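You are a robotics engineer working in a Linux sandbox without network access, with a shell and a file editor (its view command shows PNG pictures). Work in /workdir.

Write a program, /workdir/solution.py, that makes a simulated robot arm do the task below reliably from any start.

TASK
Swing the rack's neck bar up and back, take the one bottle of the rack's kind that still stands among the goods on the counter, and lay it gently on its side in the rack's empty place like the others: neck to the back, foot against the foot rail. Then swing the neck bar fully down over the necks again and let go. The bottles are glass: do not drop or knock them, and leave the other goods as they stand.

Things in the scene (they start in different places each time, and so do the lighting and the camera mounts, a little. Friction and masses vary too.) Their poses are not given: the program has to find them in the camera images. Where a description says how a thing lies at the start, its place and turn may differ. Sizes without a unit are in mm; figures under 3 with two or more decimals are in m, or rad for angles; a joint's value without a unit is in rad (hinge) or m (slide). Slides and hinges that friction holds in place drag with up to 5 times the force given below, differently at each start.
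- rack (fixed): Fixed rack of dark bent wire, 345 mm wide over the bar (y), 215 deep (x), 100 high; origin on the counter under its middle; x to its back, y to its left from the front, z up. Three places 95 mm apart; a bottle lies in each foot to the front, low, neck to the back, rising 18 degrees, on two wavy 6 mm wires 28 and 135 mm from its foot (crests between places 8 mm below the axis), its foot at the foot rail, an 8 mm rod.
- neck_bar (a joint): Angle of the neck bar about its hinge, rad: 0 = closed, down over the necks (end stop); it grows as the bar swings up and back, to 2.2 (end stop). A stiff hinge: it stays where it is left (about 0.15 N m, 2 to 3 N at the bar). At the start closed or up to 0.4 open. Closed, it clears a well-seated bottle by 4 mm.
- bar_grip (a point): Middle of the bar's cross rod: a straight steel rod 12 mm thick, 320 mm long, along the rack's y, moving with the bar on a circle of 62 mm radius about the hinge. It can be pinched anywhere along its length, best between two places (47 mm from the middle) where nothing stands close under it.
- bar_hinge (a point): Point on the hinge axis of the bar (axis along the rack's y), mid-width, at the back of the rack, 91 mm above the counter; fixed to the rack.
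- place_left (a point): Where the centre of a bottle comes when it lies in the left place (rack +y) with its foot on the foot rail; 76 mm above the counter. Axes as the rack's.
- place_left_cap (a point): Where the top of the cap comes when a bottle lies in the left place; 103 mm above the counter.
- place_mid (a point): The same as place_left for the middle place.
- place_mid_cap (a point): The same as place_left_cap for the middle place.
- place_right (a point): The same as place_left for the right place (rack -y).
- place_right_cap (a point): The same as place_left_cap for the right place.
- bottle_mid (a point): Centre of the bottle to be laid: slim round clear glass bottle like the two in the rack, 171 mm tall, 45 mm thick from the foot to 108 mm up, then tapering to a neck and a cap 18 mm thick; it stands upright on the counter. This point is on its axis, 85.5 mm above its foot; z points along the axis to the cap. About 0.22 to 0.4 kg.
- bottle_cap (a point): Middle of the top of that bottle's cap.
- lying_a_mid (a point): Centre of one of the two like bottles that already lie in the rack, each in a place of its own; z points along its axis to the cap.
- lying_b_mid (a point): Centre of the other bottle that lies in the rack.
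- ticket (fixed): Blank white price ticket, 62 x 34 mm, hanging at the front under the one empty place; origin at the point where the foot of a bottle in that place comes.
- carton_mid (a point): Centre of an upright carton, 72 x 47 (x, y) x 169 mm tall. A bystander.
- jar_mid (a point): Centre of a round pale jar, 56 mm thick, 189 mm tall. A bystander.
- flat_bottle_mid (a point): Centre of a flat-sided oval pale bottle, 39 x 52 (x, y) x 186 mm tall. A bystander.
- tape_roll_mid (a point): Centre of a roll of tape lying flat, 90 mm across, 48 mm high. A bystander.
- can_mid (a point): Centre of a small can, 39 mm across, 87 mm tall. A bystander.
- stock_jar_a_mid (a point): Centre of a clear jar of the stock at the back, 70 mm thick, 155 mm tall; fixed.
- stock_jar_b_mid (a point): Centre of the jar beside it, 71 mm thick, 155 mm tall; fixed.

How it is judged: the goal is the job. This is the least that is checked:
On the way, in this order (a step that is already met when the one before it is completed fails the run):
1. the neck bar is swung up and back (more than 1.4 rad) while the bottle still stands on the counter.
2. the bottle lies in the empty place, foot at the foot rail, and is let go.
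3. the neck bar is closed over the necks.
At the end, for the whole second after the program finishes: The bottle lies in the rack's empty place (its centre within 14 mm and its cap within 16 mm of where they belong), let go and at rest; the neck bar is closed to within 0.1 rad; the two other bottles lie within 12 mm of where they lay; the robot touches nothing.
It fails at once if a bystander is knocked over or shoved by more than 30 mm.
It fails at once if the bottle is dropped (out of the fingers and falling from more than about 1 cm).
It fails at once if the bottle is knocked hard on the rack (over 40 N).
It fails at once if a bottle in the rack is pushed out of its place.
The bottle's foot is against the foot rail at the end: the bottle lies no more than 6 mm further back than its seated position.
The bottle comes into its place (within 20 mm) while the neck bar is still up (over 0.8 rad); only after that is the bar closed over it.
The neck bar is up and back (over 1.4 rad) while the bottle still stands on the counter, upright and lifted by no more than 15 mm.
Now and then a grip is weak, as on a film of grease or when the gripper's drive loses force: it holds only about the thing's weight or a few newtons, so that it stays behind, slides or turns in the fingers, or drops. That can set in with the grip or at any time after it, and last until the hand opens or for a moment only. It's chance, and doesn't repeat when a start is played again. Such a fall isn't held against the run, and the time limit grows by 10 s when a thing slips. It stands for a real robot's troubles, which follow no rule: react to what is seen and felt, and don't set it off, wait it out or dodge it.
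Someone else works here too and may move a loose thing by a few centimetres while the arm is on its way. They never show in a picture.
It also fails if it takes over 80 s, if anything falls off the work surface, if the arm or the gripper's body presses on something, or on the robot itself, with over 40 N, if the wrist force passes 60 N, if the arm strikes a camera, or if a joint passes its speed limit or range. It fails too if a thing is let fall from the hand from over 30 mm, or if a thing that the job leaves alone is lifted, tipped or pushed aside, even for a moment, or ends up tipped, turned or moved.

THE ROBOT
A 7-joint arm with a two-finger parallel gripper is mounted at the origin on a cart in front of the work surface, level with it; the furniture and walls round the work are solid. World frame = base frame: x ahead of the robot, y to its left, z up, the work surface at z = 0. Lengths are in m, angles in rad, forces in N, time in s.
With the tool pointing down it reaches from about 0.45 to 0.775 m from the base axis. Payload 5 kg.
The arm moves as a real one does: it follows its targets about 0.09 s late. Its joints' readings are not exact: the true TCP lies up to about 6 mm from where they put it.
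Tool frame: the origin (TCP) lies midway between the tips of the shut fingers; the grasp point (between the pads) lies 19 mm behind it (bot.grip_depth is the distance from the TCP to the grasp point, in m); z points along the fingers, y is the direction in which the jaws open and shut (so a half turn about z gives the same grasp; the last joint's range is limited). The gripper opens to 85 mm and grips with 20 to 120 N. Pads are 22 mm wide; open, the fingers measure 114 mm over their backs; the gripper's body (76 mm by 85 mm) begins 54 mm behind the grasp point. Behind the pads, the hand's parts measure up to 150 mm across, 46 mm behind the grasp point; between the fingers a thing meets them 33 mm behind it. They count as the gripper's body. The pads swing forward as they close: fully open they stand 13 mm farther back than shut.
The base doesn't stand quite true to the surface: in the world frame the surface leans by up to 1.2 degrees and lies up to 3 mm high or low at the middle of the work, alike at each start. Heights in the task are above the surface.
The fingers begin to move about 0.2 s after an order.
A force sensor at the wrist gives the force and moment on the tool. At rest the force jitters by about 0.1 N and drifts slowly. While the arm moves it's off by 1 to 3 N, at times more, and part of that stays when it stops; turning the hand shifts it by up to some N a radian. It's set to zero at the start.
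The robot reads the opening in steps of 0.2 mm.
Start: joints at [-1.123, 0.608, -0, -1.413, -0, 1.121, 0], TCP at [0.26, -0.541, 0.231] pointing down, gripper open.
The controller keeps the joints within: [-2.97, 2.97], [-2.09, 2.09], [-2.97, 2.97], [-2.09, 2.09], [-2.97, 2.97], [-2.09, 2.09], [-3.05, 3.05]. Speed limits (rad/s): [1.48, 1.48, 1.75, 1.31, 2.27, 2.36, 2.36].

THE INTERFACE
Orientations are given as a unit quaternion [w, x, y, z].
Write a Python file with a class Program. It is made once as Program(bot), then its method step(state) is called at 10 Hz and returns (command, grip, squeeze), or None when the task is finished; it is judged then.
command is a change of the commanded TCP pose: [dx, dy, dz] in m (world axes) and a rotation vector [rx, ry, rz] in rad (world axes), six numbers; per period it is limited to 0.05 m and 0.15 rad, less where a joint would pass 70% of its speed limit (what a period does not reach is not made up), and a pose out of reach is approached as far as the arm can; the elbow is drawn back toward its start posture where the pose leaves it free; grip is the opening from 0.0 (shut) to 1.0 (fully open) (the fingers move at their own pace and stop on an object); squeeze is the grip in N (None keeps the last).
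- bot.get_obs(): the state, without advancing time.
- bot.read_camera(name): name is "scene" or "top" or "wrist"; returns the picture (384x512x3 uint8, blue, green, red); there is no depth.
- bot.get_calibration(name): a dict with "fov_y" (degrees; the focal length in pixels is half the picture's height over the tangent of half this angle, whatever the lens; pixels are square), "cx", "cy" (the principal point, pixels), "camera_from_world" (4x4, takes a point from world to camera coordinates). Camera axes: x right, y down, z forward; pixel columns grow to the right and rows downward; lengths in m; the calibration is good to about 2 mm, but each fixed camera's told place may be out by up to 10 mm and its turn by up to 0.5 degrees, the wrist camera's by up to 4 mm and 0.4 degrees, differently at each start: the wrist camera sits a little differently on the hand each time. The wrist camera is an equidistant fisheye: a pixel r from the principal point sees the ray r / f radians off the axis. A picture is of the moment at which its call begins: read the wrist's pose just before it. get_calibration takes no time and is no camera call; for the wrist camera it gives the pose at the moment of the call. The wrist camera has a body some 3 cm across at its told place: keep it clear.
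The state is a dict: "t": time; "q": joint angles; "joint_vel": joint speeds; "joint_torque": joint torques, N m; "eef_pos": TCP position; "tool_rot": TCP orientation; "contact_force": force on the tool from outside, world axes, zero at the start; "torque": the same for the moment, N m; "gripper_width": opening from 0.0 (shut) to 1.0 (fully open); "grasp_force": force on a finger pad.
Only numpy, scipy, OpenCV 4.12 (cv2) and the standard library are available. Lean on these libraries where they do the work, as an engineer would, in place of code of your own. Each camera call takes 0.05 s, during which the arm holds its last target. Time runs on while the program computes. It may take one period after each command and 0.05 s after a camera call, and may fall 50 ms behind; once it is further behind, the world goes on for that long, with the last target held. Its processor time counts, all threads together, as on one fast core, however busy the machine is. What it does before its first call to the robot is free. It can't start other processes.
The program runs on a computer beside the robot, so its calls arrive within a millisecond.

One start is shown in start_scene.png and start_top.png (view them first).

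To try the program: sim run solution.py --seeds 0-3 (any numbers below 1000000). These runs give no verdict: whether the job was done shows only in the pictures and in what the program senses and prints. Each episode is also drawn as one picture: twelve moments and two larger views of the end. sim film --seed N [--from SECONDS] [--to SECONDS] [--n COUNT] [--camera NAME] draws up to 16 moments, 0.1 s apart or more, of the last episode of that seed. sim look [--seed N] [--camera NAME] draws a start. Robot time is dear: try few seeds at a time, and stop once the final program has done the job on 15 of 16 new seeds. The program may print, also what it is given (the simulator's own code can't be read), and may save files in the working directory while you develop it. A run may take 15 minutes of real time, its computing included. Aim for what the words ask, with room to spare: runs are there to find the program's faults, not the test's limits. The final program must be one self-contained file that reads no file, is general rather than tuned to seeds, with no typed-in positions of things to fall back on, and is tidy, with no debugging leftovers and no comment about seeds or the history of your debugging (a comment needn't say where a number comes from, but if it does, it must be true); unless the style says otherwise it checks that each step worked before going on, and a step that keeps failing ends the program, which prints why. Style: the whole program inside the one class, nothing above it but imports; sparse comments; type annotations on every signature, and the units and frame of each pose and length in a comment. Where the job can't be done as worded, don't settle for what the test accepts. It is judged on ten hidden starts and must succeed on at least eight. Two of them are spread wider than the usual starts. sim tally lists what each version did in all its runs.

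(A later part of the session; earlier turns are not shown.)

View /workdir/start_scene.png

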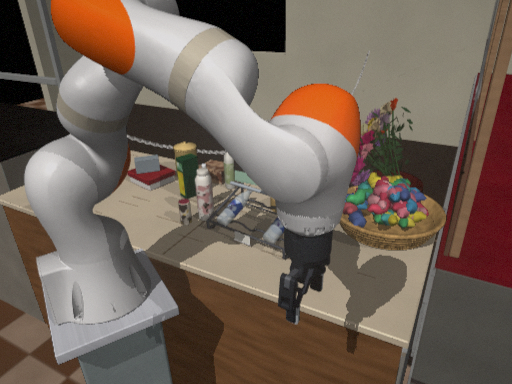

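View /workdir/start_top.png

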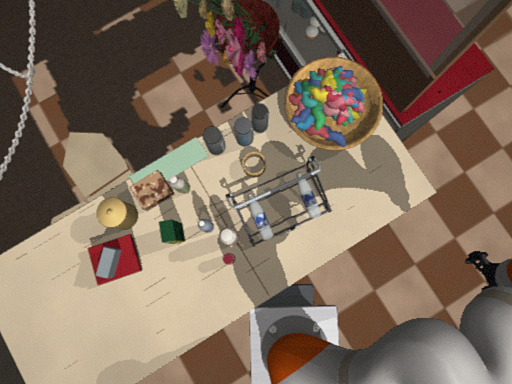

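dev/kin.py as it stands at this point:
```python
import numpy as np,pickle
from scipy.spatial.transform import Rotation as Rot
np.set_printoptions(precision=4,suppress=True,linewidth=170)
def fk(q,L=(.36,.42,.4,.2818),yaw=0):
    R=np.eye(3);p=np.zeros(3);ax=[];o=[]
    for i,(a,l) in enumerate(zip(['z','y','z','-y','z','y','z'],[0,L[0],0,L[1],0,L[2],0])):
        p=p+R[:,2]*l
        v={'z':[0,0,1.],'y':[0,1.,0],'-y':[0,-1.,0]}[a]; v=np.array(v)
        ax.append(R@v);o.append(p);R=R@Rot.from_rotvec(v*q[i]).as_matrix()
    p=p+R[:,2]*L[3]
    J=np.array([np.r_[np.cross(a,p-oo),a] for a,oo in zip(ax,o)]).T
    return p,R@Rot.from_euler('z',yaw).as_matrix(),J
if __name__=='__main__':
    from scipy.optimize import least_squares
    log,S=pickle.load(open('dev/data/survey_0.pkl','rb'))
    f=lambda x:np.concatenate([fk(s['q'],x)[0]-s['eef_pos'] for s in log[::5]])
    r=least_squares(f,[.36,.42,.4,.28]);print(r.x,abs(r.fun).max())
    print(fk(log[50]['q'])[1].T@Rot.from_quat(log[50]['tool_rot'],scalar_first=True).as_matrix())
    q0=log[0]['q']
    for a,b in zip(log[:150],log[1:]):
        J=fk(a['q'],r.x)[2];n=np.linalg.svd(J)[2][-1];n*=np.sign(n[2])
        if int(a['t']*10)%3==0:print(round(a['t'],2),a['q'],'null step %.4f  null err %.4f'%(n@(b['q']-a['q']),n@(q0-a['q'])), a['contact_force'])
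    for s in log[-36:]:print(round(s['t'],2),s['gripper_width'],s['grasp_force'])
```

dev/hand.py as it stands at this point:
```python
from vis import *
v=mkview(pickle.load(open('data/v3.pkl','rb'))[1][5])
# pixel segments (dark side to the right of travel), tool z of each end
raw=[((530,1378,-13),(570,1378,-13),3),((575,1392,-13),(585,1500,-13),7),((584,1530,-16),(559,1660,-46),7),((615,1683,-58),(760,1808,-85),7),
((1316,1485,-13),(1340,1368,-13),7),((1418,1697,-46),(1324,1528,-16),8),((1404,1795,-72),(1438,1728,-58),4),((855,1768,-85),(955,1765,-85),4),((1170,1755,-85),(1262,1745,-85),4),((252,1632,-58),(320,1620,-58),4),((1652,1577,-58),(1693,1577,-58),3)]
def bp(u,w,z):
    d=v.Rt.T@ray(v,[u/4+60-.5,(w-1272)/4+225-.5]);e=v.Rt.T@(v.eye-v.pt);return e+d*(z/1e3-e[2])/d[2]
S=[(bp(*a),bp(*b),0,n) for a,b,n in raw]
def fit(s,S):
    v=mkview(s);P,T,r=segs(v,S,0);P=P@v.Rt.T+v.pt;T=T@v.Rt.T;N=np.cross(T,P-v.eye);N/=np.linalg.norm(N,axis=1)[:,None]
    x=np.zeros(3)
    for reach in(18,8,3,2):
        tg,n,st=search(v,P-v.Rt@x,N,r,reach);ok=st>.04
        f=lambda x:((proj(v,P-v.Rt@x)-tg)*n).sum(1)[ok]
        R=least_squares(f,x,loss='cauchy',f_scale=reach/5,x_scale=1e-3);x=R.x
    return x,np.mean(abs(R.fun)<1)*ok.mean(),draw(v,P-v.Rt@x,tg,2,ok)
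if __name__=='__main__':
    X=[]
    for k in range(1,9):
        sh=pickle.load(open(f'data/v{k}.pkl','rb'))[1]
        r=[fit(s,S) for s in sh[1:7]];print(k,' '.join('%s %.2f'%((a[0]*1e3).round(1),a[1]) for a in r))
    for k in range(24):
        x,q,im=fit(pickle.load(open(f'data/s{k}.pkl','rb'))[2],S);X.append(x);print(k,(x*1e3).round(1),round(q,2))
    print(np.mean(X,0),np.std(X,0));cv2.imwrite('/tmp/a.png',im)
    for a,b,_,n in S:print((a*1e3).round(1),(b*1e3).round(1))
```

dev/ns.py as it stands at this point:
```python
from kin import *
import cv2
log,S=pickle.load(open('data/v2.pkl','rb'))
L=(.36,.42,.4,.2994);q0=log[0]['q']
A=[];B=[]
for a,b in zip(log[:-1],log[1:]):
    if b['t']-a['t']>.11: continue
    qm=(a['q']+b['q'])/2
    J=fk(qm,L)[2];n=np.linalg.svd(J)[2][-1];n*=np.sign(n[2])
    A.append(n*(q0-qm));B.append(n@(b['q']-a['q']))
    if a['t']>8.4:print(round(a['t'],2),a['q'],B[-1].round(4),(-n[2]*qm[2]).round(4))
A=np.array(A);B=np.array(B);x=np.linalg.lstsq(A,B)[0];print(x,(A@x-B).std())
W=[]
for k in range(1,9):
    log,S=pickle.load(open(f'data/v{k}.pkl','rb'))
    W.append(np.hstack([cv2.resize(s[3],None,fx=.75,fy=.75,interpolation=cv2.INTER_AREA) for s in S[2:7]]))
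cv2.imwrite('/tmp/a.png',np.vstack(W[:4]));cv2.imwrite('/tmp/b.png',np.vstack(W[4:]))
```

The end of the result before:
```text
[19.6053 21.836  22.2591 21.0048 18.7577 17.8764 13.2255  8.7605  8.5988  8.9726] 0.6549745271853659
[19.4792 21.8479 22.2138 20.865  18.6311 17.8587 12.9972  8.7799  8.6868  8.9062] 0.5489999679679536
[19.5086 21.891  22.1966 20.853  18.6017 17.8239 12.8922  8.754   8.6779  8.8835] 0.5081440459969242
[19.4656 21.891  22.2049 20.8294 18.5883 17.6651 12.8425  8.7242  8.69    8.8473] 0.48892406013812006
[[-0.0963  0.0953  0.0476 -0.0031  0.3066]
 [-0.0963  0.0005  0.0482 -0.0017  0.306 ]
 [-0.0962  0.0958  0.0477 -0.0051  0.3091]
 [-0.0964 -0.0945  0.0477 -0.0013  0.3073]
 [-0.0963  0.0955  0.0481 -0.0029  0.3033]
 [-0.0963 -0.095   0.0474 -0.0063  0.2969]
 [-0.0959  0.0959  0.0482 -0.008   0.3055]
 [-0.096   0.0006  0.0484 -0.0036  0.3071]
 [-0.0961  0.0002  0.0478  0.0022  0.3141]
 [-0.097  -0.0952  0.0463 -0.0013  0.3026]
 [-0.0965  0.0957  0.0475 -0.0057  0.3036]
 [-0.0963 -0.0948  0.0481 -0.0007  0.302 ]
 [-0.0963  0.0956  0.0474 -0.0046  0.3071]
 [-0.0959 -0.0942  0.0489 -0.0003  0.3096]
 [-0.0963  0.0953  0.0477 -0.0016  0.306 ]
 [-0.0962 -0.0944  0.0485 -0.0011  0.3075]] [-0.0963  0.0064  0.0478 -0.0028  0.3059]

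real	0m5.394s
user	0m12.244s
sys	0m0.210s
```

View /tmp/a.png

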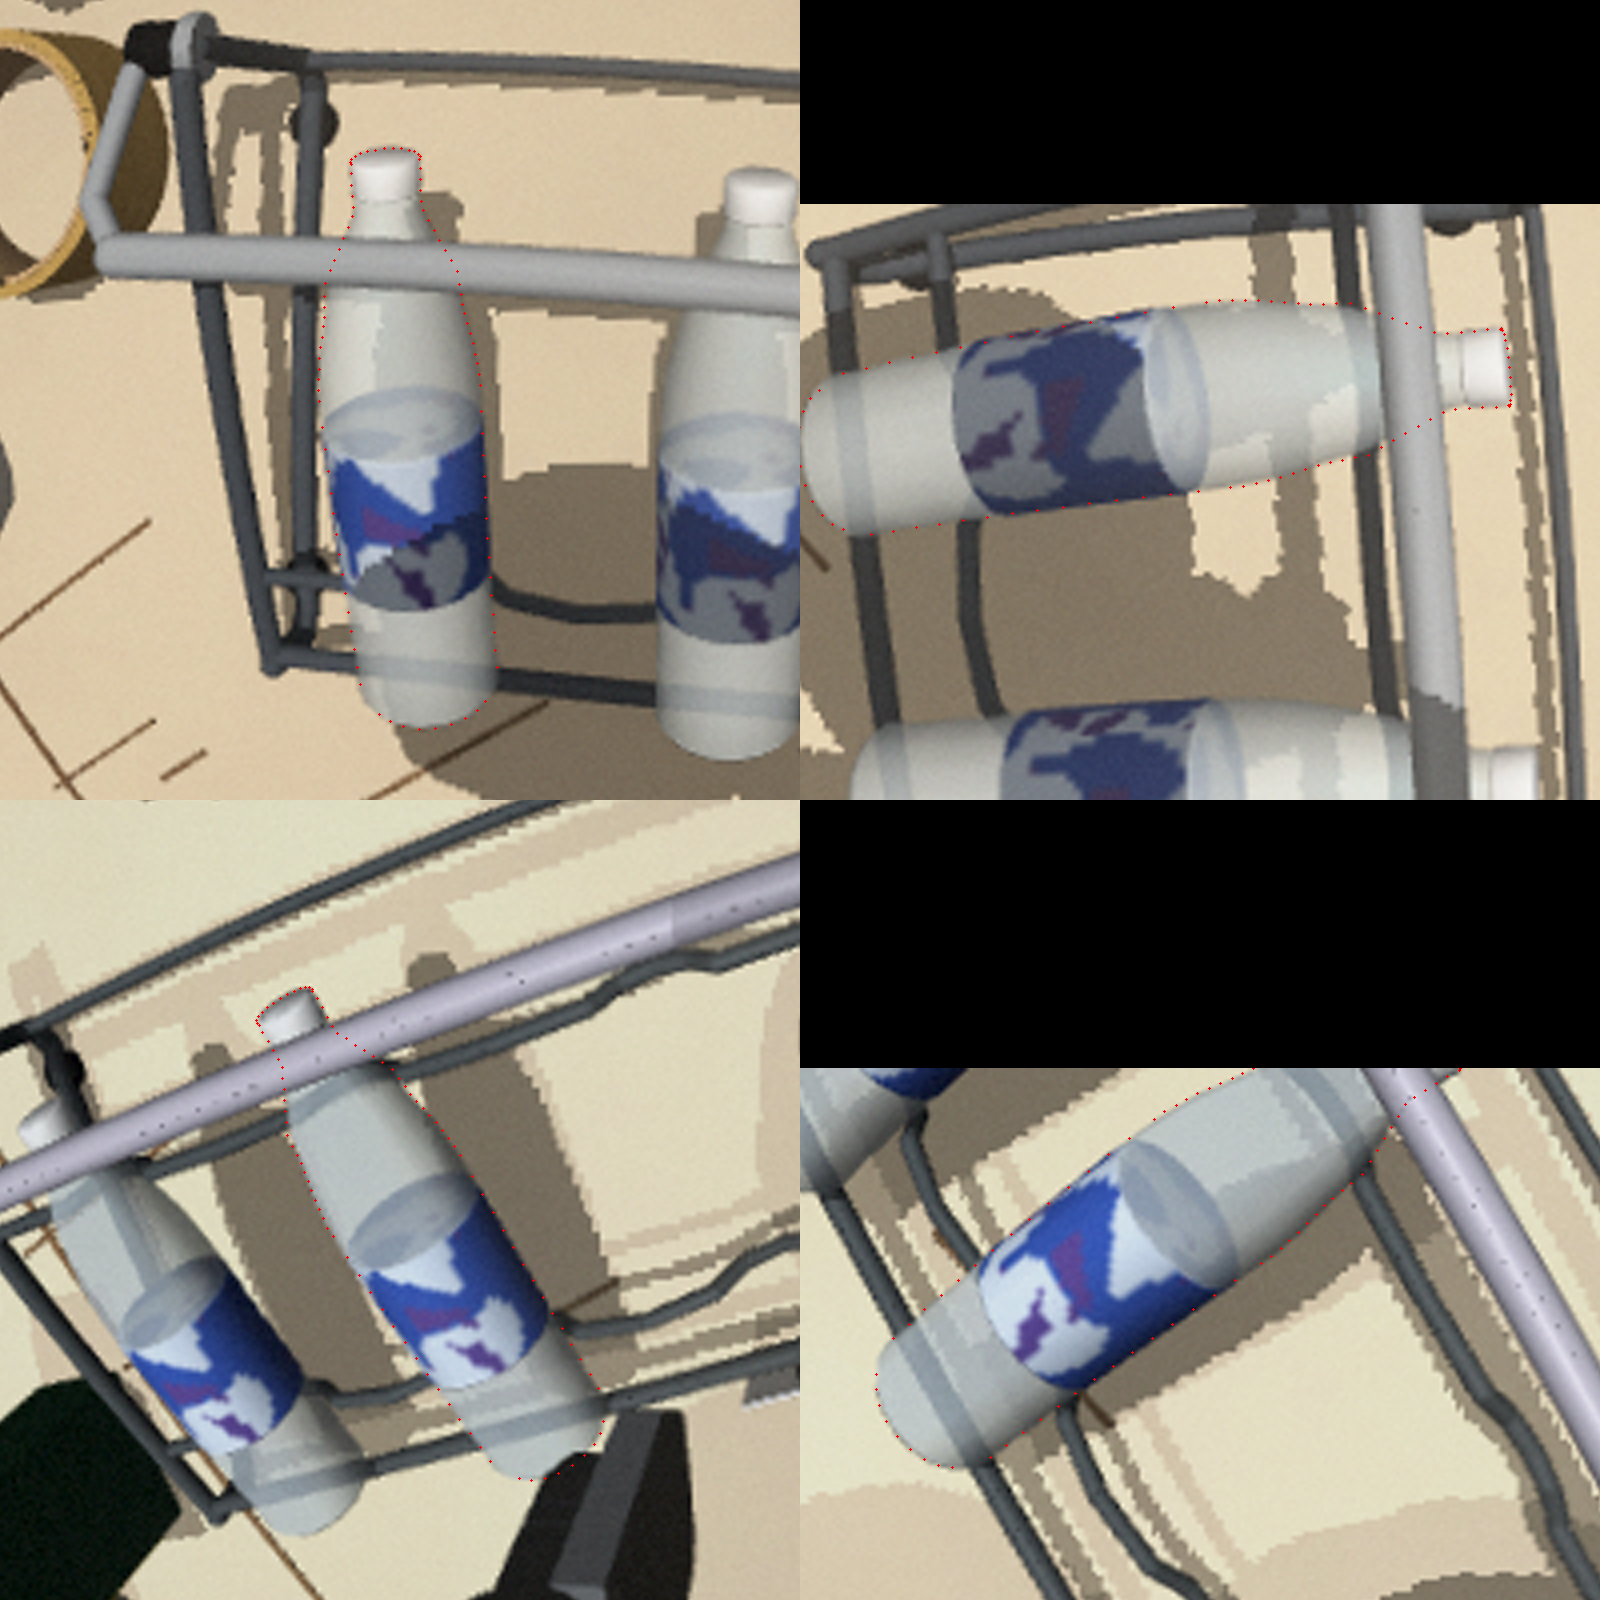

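```bash
cd /workdir/dev; python3 - <<'E'
import hand,numpy as np
for a,b,_,n in hand.S: print(((a-[.0008,.0004,-.0007])*1e3).round(1).tolist(),((b-[.0008,.0004,-.0007])*1e3).round(1).tolist(),n)
E
cat > /workdir/solution.py <<'E'
from dataclasses import dataclass
from typing import Any, Callable, Generator, Optional

import cv2
import numpy as np
from scipy.ndimage import map_coordinates
from scipy.optimize import least_squares
from scipy.spatial.transform import Rotation


class Program:
    """Opens the rack's neck bar, lays the standing bottle in the empty place, closes the bar.

    Lengths are in m, angles in rad and forces in N unless a comment says otherwise.
    A hand pose is (x, y, z, yaw, pitch): the TCP in the world frame, the heading of the hand's
    camera side, and the tilt of the fingers from straight down toward that heading.
    A bottle pose is a 2x3 array: the centre of its foot and the unit axis to its cap.
    The rack pose is (x, y, z, yaw, pitch, roll) in the world frame, then the bar's angle.
    """

    Array = np.ndarray
    Command = tuple[Array, float, float]
    Steps = Generator[Command, None, Any]
    # Outline: points (world, m), outward unit normals (world), wire radii (m; 0 = a lone edge, nan = hidden).
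    Outline = tuple[Array, Array, Array]

    class Failure(Exception):
        """A step that did not work."""

    @dataclass
    class View:
        image: np.ndarray  # smoothed BGR
        warmth: np.ndarray  # high on the counter, lit or shaded; low on wire, steel, glass and fingers
        eye: np.ndarray  # camera position, world, m
        axes: np.ndarray  # camera axes as columns, world
        focal: float  # px
        centre: np.ndarray  # px
        fisheye: bool
        tcp: np.ndarray  # world, m
        tool: np.ndarray  # tool axes as columns, world

    PERIOD = 0.1  # s
    UP = np.array([0.0, 0.0, 1.0])

    JOINT_RANGE = np.array([2.97, 2.09, 2.97, 2.09, 2.97, 2.09, 3.05])  # rad, either way
    JOINT_SPEED = np.array([1.48, 1.48, 1.75, 1.31, 2.27, 2.36, 2.36])  # rad/s
    LINKS = (0.0, 0.36, 0.0, 0.42, 0.0, 0.40, 0.0, 0.2994)  # m, up to each joint, then to the TCP
    ELBOW_PULL = 0.052 * np.array([0, 1, 1, 1, 1, 1, 0])  # controller's draw to the start posture, per period
    STROKE = 0.085  # m, full opening
    # Spheres round the hand opened for the bottle: x, y, z in the tool frame and radius, m.
    HAND = np.array([(0, s * y, z, r) for s in (1, -1) for y, z, r in
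                     ((38, -16, 13), (39, -36, 14), (42, -57, 16), (55, -72, 17), (50, -97, 20))]
                    + [(0, 0, -112, 46), (0, 0, -145, 48), (0, 0, -200, 56), (0, 0, -250, 70),
                       (0, 0, -299, 85), (79, -19, -143, 26)]) / 1000
    # Edges of the open hand as the wrist camera sees it: two ends in the tool frame, m.
    HAND_EDGES = np.array([
        (6.5, -49.3, -12.3, 6.6, -44.7, -12.3), (4.8, -44.3, -12.3, -9.7, -44.2, -12.3),
        (-11.9, -44.1, -15.3, -6.1, -42.0, -45.3), (2.0, -34.7, -57.3, 15.9, -21.8, -84.3),
        (-9.8, 43.3, -12.3, 6.4, 43.4, -12.3), (-15.9, 45.2, -45.3, -14.2, 44.2, -15.3),
        (-2.0, 29.8, -71.3, -8.8, 40.6, -57.3), (19.5, -16.2, -84.3, 19.6, -10.2, -84.3),
        (19.3, 3.1, -84.3, 19.4, 9.0, -84.3), (4.9, -66.4, -57.3, 7.1, -59.6, -57.3),
        (6.4, 60.2, -57.3, 5.5, 65.7, -57.3)]) / 1000

    # Straight wires of the rack: two ends in the rack frame and the radius, m.
    WIRES = np.array([(-96.2, a, 38.2, -96.2, b, 38.2, 4) for a, b in ((-147, 0), (0, 147))]
                     + [(96.2, a, 20.6, 96.2, b, 20.6, 3) for a, b in ((-147, 0), (0, 147))]
                     + [wire for y in (155, -155) for wire in (
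                         (-81, y, 43.2, 81, y, 96.2, 4), (-70, y, 5.6, 70, y, 5.6, 4),
                         (96.2, y, 27, 96.2, y, 80, 4))]) / 1000
    HINGE = np.array([0.0975, 0.0, 0.091])  # rack frame, m
    BAR_RADIUS = 0.062  # m
    BAR_RISE = 0.53  # rad, of the closed bar above the hinge, toward the front
    BAR_OPEN = 1.9  # rad
    PINCH_Y = 0.0475  # rack frame, m: between two places
    PINCH_DEPTH = 0.013  # m, of the rod behind the fingertips
    PLACES_Y = (0.095, 0.0, -0.095)  # rack frame, m
    SEAT_FOOT = np.array([-0.0963, 0.0, 0.050])  # rack frame, m: a seated bottle's foot, middle place
    SEAT_RISE = np.radians(17.7)

    # The bottle's profile: heights above its foot and radii there, m.
    PROFILE = np.array([(0, 4, 108, 118, 128, 138, 148, 157, 171),
                        (19.5, 22, 22.2, 21, 19.2, 16.8, 12.9, 8.8, 8.8)]) / 1000
    GRIP_HEIGHT = 0.086  # m above the foot
    GRIP_DEPTH = 0.016  # m, of the bottle's axis behind the TCP
    GRIP_OPENING = 0.068  # m
    GRIP_FORCE = 70.0

    # Height map of the counter: corner (world x, y), cell size and levels, m.
    MAP_CORNER = np.array([0.2, -0.45])
    MAP_CELL = 0.005
    MAP_SHAPE = (160, 240)
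    MAP_LEVELS = np.arange(0.01, 0.195, 0.015)

    def __init__(self, bot: Any) -> None:
        self.bot = bot
        self.state: dict = {}
        self.pose = np.zeros(5)  # commanded hand pose
        self.opening = self.STROKE  # m, commanded
        self.squeeze = 40.0
        self.home = np.zeros(7)  # start joints, rad
        self.camera_shift = np.zeros(3)  # true minus told place of the wrist camera, tool frame, m
        self.camera_roll = 0.0
        self.top_shift = np.zeros(3)  # true minus told place of the top camera, world, m
        self.rack = np.zeros(7)
        self.place_y = 0.0  # the empty place, rack frame, m
        self.gaps = np.zeros(0)  # per map cell and level: level distance to anything that tall, m
        self.held = np.zeros((2, 3))  # pose of the gripped bottle, tool frame
        self.script = self._job()

    def step(self, state: dict) -> Optional[Command]:
        self.state = state
        try:
            return next(self.script, None)
        except self.Failure as failure:
            print(f"Stopped at {state['t']:.1f} s: {failure}")
            return None

    # ---- Geometry ----

    @staticmethod
    def _unit(vectors: Array) -> Array:
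        return vectors / np.maximum(np.linalg.norm(vectors, axis=-1, keepdims=True), 1e-12)

    @staticmethod
    def _tool_axes(poses: Array) -> Array:
        """Tool axes as columns (world) for hand poses."""
        flat = np.reshape(poses, (-1, 5))
        angles = np.column_stack([flat[:, 3], -flat[:, 4], np.full(len(flat), np.pi)])
        return Rotation.from_euler("ZYX", angles).as_matrix().reshape(poses.shape[:-1] + (3, 3))

    @staticmethod
    def _raised(poses: Array, height: float) -> Array:
        return poses + np.array([0, 0, height, 0, 0])

    @staticmethod
    def _nearest_turn(angle: Array, reference: Array) -> Array:
        return reference + (angle - reference + np.pi) % (2 * np.pi) - np.pi

    def _rack_axes(self, rack: Optional[Array] = None) -> Array:
        return Rotation.from_euler("ZYX", (self.rack if rack is None else rack)[3:6]).as_matrix()

    def _from_rack(self, points: Array, rack: Optional[Array] = None) -> Array:
        """Rack frame to world, m."""
        return points @ self._rack_axes(rack).T + (self.rack if rack is None else rack)[:3]

    def _to_rack(self, points: Array) -> Array:
        """World to rack frame, m."""
        return (points - self.rack[:3]) @ self._rack_axes()

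    def _rod(self, angle: float, y: float) -> Array:
        """A point on the bar's rod, rack frame, m."""
        rise = angle + self.BAR_RISE
        return self.HINGE + [-self.BAR_RADIUS * np.cos(rise), y, self.BAR_RADIUS * np.sin(rise)]

    def _seat(self, y: float) -> Array:
        """World pose of a bottle seated in the place at y (rack frame, m)."""
        axis = np.array([np.cos(self.SEAT_RISE), 0, np.sin(self.SEAT_RISE)])
        return np.array([self._from_rack(self.SEAT_FOOT + [0, y, 0]), self._rack_axes() @ axis])

    def _on_counter(self, point: Array) -> Array:
        """The point of the counter under a point, world, m."""
        return point - self.UP * self._to_rack(point)[2]

    def _in_world(self, held: Array, tcp: Array, tool: Array) -> Array:
        """A bottle pose from the tool frame to the world."""
        return np.array([tcp + tool @ held[0], tool @ held[1]])

    def _hand_pose(self, held: Array, bottle: Array, yaw: float) -> Array:
        """The hand pose at this yaw that puts a held bottle (tool frame) at a bottle pose (world)."""
        lean = np.arctan2(bottle[1, :2] @ [np.cos(yaw), np.sin(yaw)], bottle[1, 2])
        pose = np.array([0, 0, 0, yaw, np.arctan2(held[1, 0], -held[1, 2]) - lean])
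        middle = np.array([1, self.GRIP_HEIGHT])
        pose[:3] = middle @ bottle - self._tool_axes(pose) @ (middle @ held)
        return pose

    def _hold(self, slant: float, x: float = 0.0, z: float = 0.0) -> Array:
        """Tool-frame pose of a bottle slanted from the hand's axis and shifted (m) from the planned grip."""
        axis = np.array([np.sin(slant), 0, -np.cos(slant)])
        return np.array([[x, 0, z - self.GRIP_DEPTH] - self.GRIP_HEIGHT * axis, axis])

    # ---- Pictures and outline fitting ----

    def _look(self, name: str) -> View:
        state, told = self.bot.get_obs(), self.bot.get_calibration(name)
        image = cv2.GaussianBlur(self.bot.read_camera(name).astype(np.float32), (0, 0), 0.7)
        blue, green, red = cv2.split(image)
        light = blue + green + red + 30
        tool = Rotation.from_quat(state["tool_rot"], scalar_first=True).as_matrix()
        placed = np.linalg.inv(told["camera_from_world"])
        eye, axes = placed[:3, 3], placed[:3, :3]
        if name == "wrist":
            eye = eye + tool @ self.camera_shift
            axes = Rotation.from_rotvec(tool[:, 2] * self.camera_roll).as_matrix() @ axes
        else:
            eye = eye + self.top_shift
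        return self.View(image, (red + green - 2 * blue) / light + 0.05 * np.log(light), eye, axes,
                         len(image) / 2 / np.tan(np.radians(told["fov_y"]) / 2),
                         np.array([told["cx"], told["cy"]]), name == "wrist", np.array(state["eef_pos"]), tool)

    @staticmethod
    def _project(view: View, points: Array) -> Array:
        """World points (m) to pixels."""
        local = (points - view.eye) @ view.axes
        if not view.fisheye:
            return local[..., :2] / local[..., 2:] * view.focal + view.centre
        aside = np.hypot(local[..., :1], local[..., 1:2]) + 1e-12
        return local[..., :2] * np.arctan2(aside, local[..., 2:]) / aside * view.focal + view.centre

    @staticmethod
    def _unproject(view: View, pixel: Array, height: float) -> Array:
        """The world point (m) at a height that a pixel of a fixed camera sees."""
        ray = view.axes @ np.append((pixel - view.centre) / view.focal, 1)
        return view.eye + ray * (height - view.eye[2]) / ray[2]

    @staticmethod
    def _sample(image: Array, pixels: Array, order: int = 1) -> Array:
        return map_coordinates(image, [pixels[..., 1], pixels[..., 0]], order=order, cval=np.nan)

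    def _flatten(self, view: View, outline: Outline) -> Outline:
        """An outline in the picture: pixels, unit normals and half widths (px)."""
        points, normals, radii = outline
        pixels = self._project(view, points)
        across = (self._project(view, points + 1e-4 * normals) - pixels) / 1e-4
        return pixels, self._unit(across), radii * np.linalg.norm(across, axis=-1)

    def _edge_strength(self, view: View, flat: Outline, offsets: Array) -> Array:
        """How well the picture shows each outline point at each offset (px) along its normal."""
        pixels, normals, half = flat
        half, normals = np.nan_to_num(half)[:, None], normals[:, None]
        along = normals[..., ::-1] * [1.5, -1.5]
        rises = []
        for side in (1, -1):
            at = pixels[:, None] + normals * (offsets + side * half)[..., None]
            rises.append(side * np.mean([self._sample(view.warmth, at + k * along + normals)
                                         - self._sample(view.warmth, at + k * along - normals)
                                         for k in (-1, 0, 1)], axis=0))
        outer, inner = np.nan_to_num(rises).clip(0)
        return np.where(half > 0, np.sqrt(outer * inner), outer) * np.isfinite(flat[2])[:, None]

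    def _fit(self, view: View, model: Callable[[Array], Outline], guess: Array, spread: Array,
             reaches: tuple) -> tuple[Array, Array]:
        """Pulls a model onto the picture's edges, searching ever less far (px).

        Returns its parameters and, for each point not hidden, whether it sits on an edge.
        """
        def misfit(change: Array, slopes: Array, wanted: Array) -> Array:
            return slopes @ change - wanted

        value = guess.copy()
        for reach in reaches:
            flat = pixels, normals, half = self._flatten(view, model(value))
            offsets = np.arange(-reach, reach + 0.01, 0.25 if reach < 5 else 0.5)
            strength = self._edge_strength(view, flat, offsets)
            found = offsets[np.argmax(strength * (1 - 0.3 * (offsets / reach) ** 2), axis=1)]
            seen = strength.max(axis=1) > 0.035
            slopes = np.column_stack([np.sum((self._project(view, model(value + nudge)[0]) - pixels) * normals, 1)
                                      for nudge in np.diag(spread * 0.01)]) / 0.01
            scale = max(reach / 5, 0.6)
            change = least_squares(misfit, np.zeros(len(value)), loss="cauchy", max_nfev=20, args=(
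                np.vstack([slopes[seen] / scale, np.eye(len(value))]),
                np.append(found[seen] / scale, (guess - value) / spread))).x
            value += change * spread
        return value, (seen & (abs(slopes @ change - found) < 1.3))[np.isfinite(half)]

    def _scan(self, view: View, outline: Outline, shifts: Array, band: float) -> tuple[float, Array]:
        """The best of some shifts (world, m) for a bottle's outline, and its score; band in px."""
        shown = np.isfinite(outline[2])
        normals = self._flatten(view, outline)[1][shown] * band
        pixels = self._project(view, outline[0][shown] + shifts[:, None])
        rise = self._sample(view.warmth, pixels + normals, 0) - self._sample(view.warmth, pixels - normals, 0)
        scores = np.nan_to_num(rise).clip(-0.05, 0.12).mean(axis=1) / 0.12
        return float(scores.max()), shifts[scores.argmax()]

    @staticmethod
    def _grid(first: Array, second: Array, reach: float, step: float) -> Array:
        """Shifts (m) over a square spanned by two unit vectors."""
        ticks = np.arange(-round(reach / step), round(reach / step) + 1) * step
        return (ticks[:, None, None] * first + ticks[:, None] * second).reshape(-1, 3)

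    def _line_outline(self, view: View, starts: Array, ends: Array, radii: Array, count: int) -> Outline:
        shares = (np.arange(count) + 0.5) / count
        points = (starts[:, None] + (ends - starts)[:, None] * shares[:, None]).reshape(-1, 3)
        normals = self._unit(np.cross(np.repeat(ends - starts, count, axis=0), points - view.eye))
        return points, normals, np.repeat(radii, count)

    def _rack_outline(self, view: View, rack: Array) -> Outline:
        """The rack's wires; the last 26 points are the bar's rod."""
        rod = [[*self._rod(rack[6], y), *self._rod(rack[6], y + 0.15), 0.006] for y in (-0.15, 0)]
        wires = np.vstack([self.WIRES, rod])
        return self._line_outline(view, self._from_rack(wires[:, :3], rack), self._from_rack(wires[:, 3:6], rack),
                                  wires[:, 6], 13)

    def _bottle_outline(self, view: View, bottle: Array) -> Outline:
        foot, axis = bottle
        eye = view.eye - foot
        toward = eye - (eye @ axis) * axis
        plane = np.array([self._unit(toward), np.cross(axis, self._unit(toward))])
        heights = np.tile(np.r_[np.arange(0.006, 0.104, 0.007), np.arange(0.105, 0.170, 0.004)], 2)
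        radii = np.interp(heights, *self.PROFILE)
        slopes = (np.interp(heights + 0.002, *self.PROFILE) - np.interp(heights - 0.002, *self.PROFILE)) / 0.004
        grazing = np.arccos(np.clip((radii + slopes * (eye @ axis - heights)) / np.linalg.norm(toward), -1, 1))
        grazing[len(grazing) // 2:] *= -1
        out = np.column_stack([np.cos(grazing), np.sin(grazing)]) @ plane
        points, normals = [np.outer(heights, axis) + out * radii[:, None]], [out - np.outer(slopes, axis)]
        around = np.arange(24) * np.pi / 12
        out = np.column_stack([np.cos(around), np.sin(around)]) @ plane
        for (height, radius), facing in ((self.PROFILE[:, 0], -1), (self.PROFILE[:, -1], 1)):
            points.append(height * axis + radius * out)
            normal = np.cross(np.cross(axis, out), points[-1] - eye)
            normals.append(normal * np.sign(np.sum(normal * (out + facing * axis), 1, keepdims=True)))
        points, normals = np.vstack(points), self._unit(np.vstack(normals))
        # A point is not on the silhouette if the sight line just outside it meets the bottle.
        beside = points + 0.0006 * normals
        line = beside[:, None] + self._unit(beside - eye)[:, None] * np.arange(-0.17, 0.17, 0.004)[:, None]
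        level = line @ axis
        meets = np.sum(line ** 2, axis=2) - level ** 2 < np.interp(level, *self.PROFILE, left=0, right=0) ** 2
        return points + foot, normals, np.where(meets.any(axis=1), np.nan, 0.0)

    # ---- Finding things ----

    def _calibrate_wrist(self) -> bool:
        """Finds the wrist camera's true place from the outline of the open hand."""
        view = self._look("wrist")

        def model(error: Array) -> Program.Outline:
            eye = (view.eye - view.tcp) @ view.tool
            ends = Rotation.from_rotvec([0, 0, -error[3]]).apply(self.HAND_EDGES.reshape(-1, 3) - eye - error[:3])
            ends = ends @ view.tool.T + view.eye
            return self._line_outline(view, ends[::2], ends[1::2], np.zeros(len(self.HAND_EDGES)), 6)

        error, hits = self._fit(view, model, np.zeros(4), np.array([0.004, 0.004, 0.004, 0.005]), (18, 8, 3, 2))
        if hits.mean() < 0.5:
            return False
        self.camera_shift, self.camera_roll = self.camera_shift + error[:3], self.camera_roll + error[3]
        return True

    def _fit_rack(self, view: View, spread: tuple, reaches: tuple) -> tuple[Array, Array]:
        def model(rack: Array) -> Program.Outline:
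            return self._rack_outline(view, rack)

        return self._fit(view, model, self.rack, np.array(spread), reaches)

    def _find_rack(self, top: View) -> None:
        """Finds the rack and its empty place in the top picture."""
        thin = cv2.morphologyEx(top.warmth, cv2.MORPH_BLACKHAT, np.ones((7, 7)))
        thin = cv2.GaussianBlur(np.minimum(thin, 0.12), (0, 0), 1.2)
        origin, best = self._unproject(top, top.centre, 0.0), -np.inf
        for yaw in np.radians(np.arange(-80, 81, 2.5)):
            points = self._rack_outline(top, np.r_[origin, yaw, 0, 0, 0.1])[0]
            columns, rows = np.rint(self._project(top, points) - top.centre + 70).astype(int).T
            pattern = np.zeros((141, 141), np.float32)
            np.add.at(pattern, (rows, columns), 1)
            pattern = cv2.GaussianBlur(pattern, (0, 0), 1) - cv2.GaussianBlur(pattern, (0, 0), 4)
            _, score, _, corner = cv2.minMaxLoc(cv2.matchTemplate(thin, pattern, cv2.TM_CCORR))
            if score > best:
                best, self.rack = score, np.r_[self._unproject(top, np.add(corner, 70), 0.0), yaw, 0, 0, 0.1]
        self.rack, hits = self._fit_rack(top, (0.02, 0.02, 1e-4, 0.1, 1e-4, 1e-4, 0.2), (5, 3, 2))
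        if hits.mean() < 0.35:
            raise self.Failure("the rack was not found")
        labels = [self._label_warmth(top, self._seat(y)) for y in self.PLACES_Y]
        if np.diff(np.sort(labels))[-1] < 0.15:
            raise self.Failure("the rack does not show one empty place")
        self.place_y = self.PLACES_Y[int(np.argmax(labels))]

    def _label_warmth(self, view: View, bottle: Array) -> float:
        points = bottle[0] + np.outer(np.linspace(0.045, 0.085, 9), bottle[1])
        return float(np.mean(self._sample(view.warmth, self._project(view, points))))

    def _measure_rack(self) -> View:
        """Refines the rack's pose and reads the bar's angle from a wrist picture."""
        view = self._look("wrist")
        self.rack = self._fit_rack(view, (0.02, 0.02, 0.004, 0.03, 0.003, 0.003, 1e-4), (22, 10, 5))[0]
        angles, scores = np.arange(-0.06, 2.26, 0.02), []
        for angle in angles:
            rod = self._flatten(view, self._rack_outline(view, np.r_[self.rack[:6], angle]))
            strength = self._edge_strength(view, tuple(part[-26:] for part in rod), np.array([-1.0, 0.0, 1.0]))
            scores.append(strength.max(axis=1).clip(0, 0.12).mean())
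        self.rack[6] = angles[np.argmax(scores)]
        self.rack, hits = self._fit_rack(view, (0.005, 0.005, 0.005, 0.02, 0.008, 0.008, 0.1), (4, 2, 2))
        if hits[:-26].sum() < 35 or hits[-26:].sum() < 6:
            raise self.Failure("the wrist camera does not show the rack and its bar")
        return view

    def _counter_mask(self, view: View) -> Array:
        """Pixels that show bare counter, judged against counter pixels of like brightness."""
        blue, green, red = cv2.split(view.image)
        light = blue + green + red + 30
        yellow, rose = (red + green - 2 * blue) / light, (red - green) / light
        likely = (yellow > 0.04) & (yellow < 0.4) & (abs(rose - 0.02) < 0.045) & (light > 180)
        picked = np.flatnonzero(likely)[::7]
        bands = np.array_split(picked[np.argsort(light.flat[picked])], 8)
        usual = np.interp(light, [np.median(light.flat[band]) for band in bands],
                          [np.percentile(yellow.flat[band], 60) for band in bands])
        mask = likely & (abs(yellow / usual - 1.15) < 0.38)
        return cv2.medianBlur(mask.astype(np.uint8), 3 + 2 * view.fisheye)

    def _find_bottle(self, top: View, fallen: bool) -> Array:
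        """World pose of the loose bottle in the top picture: standing or, after a fall, perhaps lying."""
        cool = cv2.GaussianBlur(top.warmth, (0, 0), 2)
        counter = self._counter_mask(top)
        spots = ((cool == cv2.erode(cool, np.ones((13, 13)))) & (cool < np.median(cool[counter > 0]) - 0.15)
                 & (cv2.blur(counter.astype(np.float32), (31, 31)) > 0.35))
        axes = [self.UP] + [np.array([np.cos(a), np.sin(a), 0]) for a in np.arange(36 * fallen) * np.pi / 18]
        shifts = self._grid(*np.eye(3)[:2], 0.021, 0.003)
        best, bottle = 0.6, None
        for pixel in np.argwhere(spots)[:, ::-1]:
            for axis in axes:
                label = self._unproject(top, pixel, 0.022 + 0.045 * axis[2])
                foot = self._on_counter(label - 0.065 * axis) + self.UP * 0.0222 * (1 - axis[2])
                if np.all(abs(self._to_rack(label)[:2]) < [0.1, 0.16]) or not 0.3 < np.hypot(*label[:2]) < 1.0:
                    break
                score, shift = self._scan(top, self._bottle_outline(top, np.array([foot, axis])), shifts, 1.5)
                if score > best:
                    best, bottle = score, np.array([foot + shift, axis])
        if bottle is None:
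            raise self.Failure("the bottle was not found on the counter")
        return bottle

    def _measure_bottle(self, view: View, bottle: Array, reach: float) -> Optional[Array]:
        """World pose of a resting bottle within reach (m) of a guess, or None if it is not seen there."""
        def model(change: Array) -> Program.Outline:
            return self._bottle_outline(view, moved(change))

        def moved(change: Array) -> Array:
            axis = Rotation.from_rotvec(self.UP * change[3]).apply(bottle[1])
            return np.array([bottle[0] + change[:3] + self.GRIP_HEIGHT * (bottle[1] - axis), axis])

        shift = self._scan(view, model(np.zeros(4)), self._grid(*np.eye(3)[:2], reach, 0.0025), 3)[1]
        change, hits = self._fit(view, model, np.append(shift, 0), np.array([0.01, 0.01, 0.002, 0.1]), (10, 5, 2))
        return moved(change) if hits.mean() > 0.4 else None

    def _measure_held(self) -> Optional[Array]:
        """Tool-frame pose of the bottle between the fingers, or None if it is not seen there."""
        def model(grip: Array) -> Program.Outline:
            return self._bottle_outline(view, self._in_world(held(grip), view.tcp, view.tool))

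        def held(grip: Array) -> Array:
            return self._hold(*grip[:3]) + [[0, grip[3], 0], [0, 0, 0]]

        view = self._look("wrist")
        slant = np.arctan2(self.held[1, 0], -self.held[1, 2])
        offset = (self.held - self._hold(slant))[0]
        spread = np.array([0.05, 0.004, 0.004, 0.001])
        grip, hits = self._fit(view, model, np.array([slant, offset[0], offset[2], offset[1]]), spread, (14, 6, 3))
        return held(grip) if hits.mean() > 0.35 else None

    def _map_goods(self, top: View, views: list[View], bottle: Array) -> None:
        """Builds a cautious height map: whatever no camera sees the counter through is solid."""
        cells = np.indices(self.MAP_SHAPE).transpose(1, 2, 0) * self.MAP_CELL + self.MAP_CORNER
        floor = np.dstack([cells, np.zeros(self.MAP_SHAPE)])
        local = self._to_rack(floor)
        points = floor[:, :, None] + self.UP * (self.MAP_LEVELS - local[..., 2:])[..., None]
        pixels = self._project(top, points)
        counter = self._counter_mask(top)
        solid = np.cumprod(self._sample(cv2.erode(counter, np.ones((2, 2))).astype(np.float32), pixels) < 0.5, 2) > 0
        # Glare hides pale goods from the wrist camera, so it may not clear them.
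        pale = (counter == 0) & (np.ptp(top.image, axis=2) < 0.17 * top.image.max(axis=2)) \
            & (top.image.min(axis=2) > 0.45 * np.median(top.image[counter > 0]))
        pale = cv2.dilate(cv2.morphologyEx(pale.astype(np.uint8), cv2.MORPH_OPEN, np.ones((5, 5))), np.ones((3, 3)))
        cv2.fillConvexPoly(pale, cv2.convexHull(np.rint(self._project(
            top, self._bottle_outline(top, self.top_bottle)[0])).astype(np.int32)), 0)
        votes = sum(self._sample(cv2.erode(self._counter_mask(view), np.ones((5, 5))).astype(np.float32),
                                 self._project(view, points[solid]), 0) > 0 for view in views)
        solid[solid] = (votes < 2) | (self._sample(pale.astype(np.float32), pixels[solid], 0) > 0)
        levels = np.cumprod(solid, axis=2).sum(axis=2).astype(np.uint8)
        along = np.clip((floor - bottle[0]) @ bottle[1], 0, self.PROFILE[0, -1])
        levels[np.linalg.norm((floor - bottle[0] - along[..., None] * bottle[1])[..., :2], axis=2) < 0.034] = 0
        levels = cv2.morphologyEx(levels, cv2.MORPH_OPEN, np.ones((3, 3)))
        heights = np.append(0, self.MAP_LEVELS + 0.005)[levels]
        x, y = local[..., 0], local[..., 1]
        in_rack = (abs(x - 0.022) < 0.132) & (abs(y) < 0.178)
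        heights[in_rack] = np.interp(x, (-0.11, 0.07, 0.09), (0.075, 0.115, 0.145))[in_rack]
        self.heights = heights
        self.gaps = self.MAP_CELL * np.dstack([
            cv2.distanceTransform((heights < level - 0.005).astype(np.uint8), cv2.DIST_L2, 5).clip(0, 200)
            for level in self.MAP_LEVELS])

    # ---- Planning ----

    def _clearance(self, poses: Array, spheres: Array) -> Array:
        """Least distance (m) from spheres (tool frame) at hand poses to the goods and the rack."""
        centres = poses[..., None, :3] + spheres[..., :3] @ np.swapaxes(self._tool_axes(poses), -1, -2)
        cells = np.rint((centres[..., :2] - self.MAP_CORNER) / self.MAP_CELL).astype(int)
        cells = cells.clip(0, np.subtract(self.MAP_SHAPE, 1))
        height = self._to_rack(centres)[..., 2]
        over = (height[..., None] - self.MAP_LEVELS - 0.005).clip(0)
        distance = np.hypot(self.gaps[cells[..., 0], cells[..., 1]], over).min(axis=-1)
        return np.min(distance - spheres[..., 3], axis=-1)

    def _kinematics(self, joints: Array) -> tuple[Array, Array, Array]:
        """TCP positions (world, m), tool axes and Jacobians for rows of joint angles."""
        frame, point, origins, axes = np.tile(np.eye(3), (len(joints), 1, 1)), np.zeros(3), [], []
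        for index, axis in enumerate(np.array([[0, 0, 1], [0, 1, 0], [0, 0, 1], [0, -1, 0]] * 2)[:7]):
            point = point + frame[..., 2] * self.LINKS[index]
            origins.append(point)
            axes.append(frame @ axis)
            frame = frame @ Rotation.from_rotvec(np.outer(joints[:, index], axis)).as_matrix()
        point = point + frame[..., 2] * self.LINKS[-1]
        jacobian = np.concatenate([np.cross(axes, point - np.array(origins)), axes], axis=2)
        return point, frame * [-1, -1, 1], jacobian.transpose(1, 2, 0)

    def _joint_room(self, routes: Array) -> Array:
        """Plays routes (rows of hand poses) through a model of the controller; the least room (rad) left."""
        joints, room = np.tile(self.state["q"], (len(routes), 1)), np.full(len(routes), np.inf)
        last = np.tile(self.pose, (len(routes), 1))
        for goal in np.swapaxes(routes, 0, 1):
            count = int(np.median(np.max(abs(goal - last) / [0.02, 0.02, 0.02, 0.06, 0.06], axis=1))) + 6
            for poses in np.linspace(last, goal, count + 1)[1:]:
                point, tool, jacobian = self._kinematics(joints)
                error = np.hstack([poses[:, :3] - point,
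                                   Rotation.from_matrix(self._tool_axes(poses) @ np.swapaxes(tool, 1, 2)).as_rotvec()])
                pull = (self.ELBOW_PULL * (self.home - joints))[..., None]
                across = np.swapaxes(jacobian, 1, 2)
                joints = joints + (pull + across @ np.linalg.solve(jacobian @ across + 1e-5 * np.eye(6),
                                                                   error[..., None] - jacobian @ pull))[..., 0]
                room = np.minimum.reduce([room, np.min(self.JOINT_RANGE - abs(joints), axis=1), -joints[:, 3] - 0.25])
            last = goal
        return room

    def _plan(self, bottle: Array) -> tuple[float, Array]:
        """Chooses a grip: its slant, and hand poses above the bottle, on it, lifted and over the place."""
        bearing = np.arctan2(bottle[0, 1], bottle[0, 0])
        if bottle[1, 2] > 0.8:
            slants, yaws = np.radians([48, 54, 60, 68, 76]), bearing + np.radians(np.arange(-150, 151, 6))
        else:
            slants = np.radians([60, 70, 80, 90])
            yaws = [self._nearest_turn(np.arctan2(bottle[1, 1], bottle[1, 0]), bearing)]
        options, routes, spheres = [], [], []
        for slant in slants:
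            held = self._hold(slant)
            over = self._raised(self._hand_pose(held, self._seat(self.place_y), self.rack[3]), 0.11)
            heights = np.arange(0.02, 0.17, 0.02)
            glass = np.column_stack([held[0] + np.outer(heights, held[1]), np.interp(heights, *self.PROFILE) + 0.004])
            for yaw in yaws:
                grip = self._hand_pose(held, bottle, yaw)
                above = np.r_[grip[:2], 0.26, grip[3:]]
                options.append(slant)
                routes.append([above, grip, above, np.r_[over[:2], 0.26, over[3:]], over])
                spheres.append(np.vstack([self.HAND, glass]))
        options, routes, spheres = np.array(options), np.array(routes), np.array(spheres)
        clear = self._clearance(routes[:, 1], self.HAND)
        keep = np.argsort(-clear)[:160]
        options, routes, spheres, clear = options[keep], routes[keep], spheres[keep], clear[keep]
        # Lift no higher than the way over the goods needs.
        for height in (0.31, 0.28, 0.25, 0.22):
            trial = routes.copy()
            trial[:, 2:4, 2] = height
            free = self._clearance(np.linspace(trial[:, 2], trial[:, 3], 16), spheres).min(axis=0) > 0.03
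            routes[free | (height > 0.3)] = trial[free | (height > 0.3)]
        room = self._joint_room(np.concatenate([routes, self._raised(routes[:, -1:], -0.11)], axis=1))
        merit = (np.minimum(clear, 0.025) + 0.02 * np.minimum(room, 0.3) - 0.004 * abs(options - 1.05)
                 - 0.001 * abs(routes[:, 1, 3] - self.rack[3]))
        merit[(room < 0.06) | (clear < 0.002)] = -np.inf
        best = int(np.argmax(merit))
        self.dbg = (clear[best], room[best], np.isfinite(merit).sum(), clear[room > 0.06].max(initial=-1))
        if np.isinf(merit[best]):
            raise self.Failure("no grip on the bottle is both in reach and clear of the other goods")
        return options[best], routes[best]

    def _job(self) -> Steps:
        yield
E
cat > off.py <<'E'
import sys,pickle,time,cv2,numpy as np
sys.path.insert(0,'/workdir')
from solution import Program
np.set_printoptions(precision=4,suppress=True,linewidth=170)
class Bot:
    def set(s,shot): s.s=shot
    def get_obs(s): return s.s[1]
    def get_calibration(s,n): return s.s[2]
    def read_camera(s,n): return s.s[3]
def mk():
    b=Bot();p=Program(b)
    def look(s): b.set(s);return p._look(s[0])
    return b,p,look
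def draw(p,v,outs,k=2):
    z=cv2.resize(v.image.astype(np.uint8),None,fx=k,fy=k,interpolation=cv2.INTER_CUBIC)
    for o in outs:
        for q in p._project(v,o[0][np.isfinite(o[2])]):cv2.circle(z,tuple(((q+.5)*k).astype(int)),1,(0,0,255),-1)
    return z
def tile(I,n): 
    I=list(I)+[np.zeros_like(I[0])]*(-len(I)%n);return np.vstack([np.hstack(I[i:i+n]) for i in range(0,len(I),n)])
def hmap(p,route=None):
    z=cv2.resize(cv2.applyColorMap((p.heights/.2*255).astype(np.uint8),cv2.COLORMAP_TURBO),None,fx=3,fy=3,interpolation=cv2.INTER_NEAREST)
    if route is not None:
        g=route[1];C=g[:3]+p.HAND[:,:3]@p._tool_axes(g).T
        for c,r in zip(C,p.HAND[:,3]):cv2.circle(z,tuple((((c[:2]-p.MAP_CORNER)/.005+.5)*3).astype(int)[::-1]),int(r*600),(255,255,255),1)
    return np.ascontiguousarray(z[::-1,::-1][:,:560])
E
cat > t1.py <<'E'
from off import *
I=[];H=[]
for k in range(24):
    b,p,look=mk();S=pickle.load(open(f'data/s{k}.pkl','rb'));top=look(S[0]);t=time.process_time()
    p._find_rack(top);B=p._find_bottle(top,False);t=time.process_time()-t
    b.set(S[2]);ok=p._calibrate_wrist()
    I.append(draw(p,top,[p._rack_outline(top,p.rack),p._bottle_outline(top,B)])[200:580,140:760])
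    p.top_bottle=B;views=[]
    if 1<=k<=8:
        sh=pickle.load(open(f'data/v{k}.pkl','rb'))[1];r0=p.rack.copy();b.set(sh[3]);p._measure_rack();top.eye[:2]+=(p.rack-r0)[:2]
        B=p._find_bottle(top,False);p.top_bottle=B
        views=[look(s) for s in sh[2:7]];print('   ',p.rack,[None if m is None else m[0]-B[0] for m in (p._measure_bottle(v,B,.05) for v in views[2:])])
    t1=time.process_time();p._map_goods(top,views,B);t1=time.process_time()-t1
    from kin import fk
    p.home=S[0][1]['q'];p.state={'q':np.array([ 0.4543,0.5329,0.0597,-1.376,-0.0321,1.2336,-0.0607])};p.pose=np.array([.52,.28,.29,.577,0])
    t2=time.process_time()
    try: s,route=p._plan(B)
    except p.Failure as e: s,route=0,None
    print(k,ok,p.place_y,B[0],'t %.2f %.2f %.2f'%(t,t1,time.process_time()-t2),np.degrees(s).round(),None if route is None else (np.degrees(route[1,3]).round(),route[2,2]),np.array(p.dbg))
    H.append(hmap(p,route))
cv2.imwrite('/tmp/a.png',cv2.resize(tile(I,4),None,fx=.7,fy=.7,interpolation=cv2.INTER_AREA));cv2.imwrite('/tmp/b.png',tile(H[:12],3))
E
OMP_NUM_THREADS=1 python3 t1.py
```

```text
[6.5, -49.3, -12.3] [6.6, -44.7, -12.3] 3
[4.8, -44.3, -12.3] [-9.7, -44.2, -12.3] 7
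[-11.9, -44.1, -15.3] [-6.1, -42.0, -45.3] 7
[2.0, -34.7, -57.3] [15.9, -21.8, -84.3] 7
[-9.8, 43.3, -12.3] [6.4, 43.4, -12.3] 7
[-15.9, 45.2, -45.3] [-14.2, 44.2, -15.3] 8
[-2.0, 29.8, -71.3] [-8.8, 40.6, -57.3] 4
[19.5, -16.2, -84.3] [19.6, -10.2, -84.3] 4
[19.3, 3.1, -84.3] [19.4, 9.0, -84.3] 4
[4.9, -66.4, -57.3] [7.1, -59.6, -57.3] 4
[6.4, 60.2, -57.3] [5.5, 65.7, -57.3] 3
Traceback (most recent call last):
  File "/workdir/dev/t1.py", line 5, in <module>
    p._find_rack(top);B=p._find_bottle(top,False);t=time.process_time()-t
    ~~~~~~~~~~~~^^^^^
  File "/workdir/solution.py", line 357, in _find_rack
    self.rack, hits = self._fit_rack(top, (0.02, 0.02, 1e-4, 0.1, 1e-4, 1e-4, 0.2), (5, 3, 2))
                      ~~~~~~~~~~~~~~^^^^^^^^^^^^^^^^^^^^^^^^^^^^^^^^^^^^^^^^^^^^^^^^^^^^^^^^^^
  File "/workdir/solution.py", line 338, in _fit_rack
    def model(rack: Array) -> Program.Outline:
                    ^^^^^
NameError: name 'Array' is not defined. Did you mean: 'self.Array'?
```

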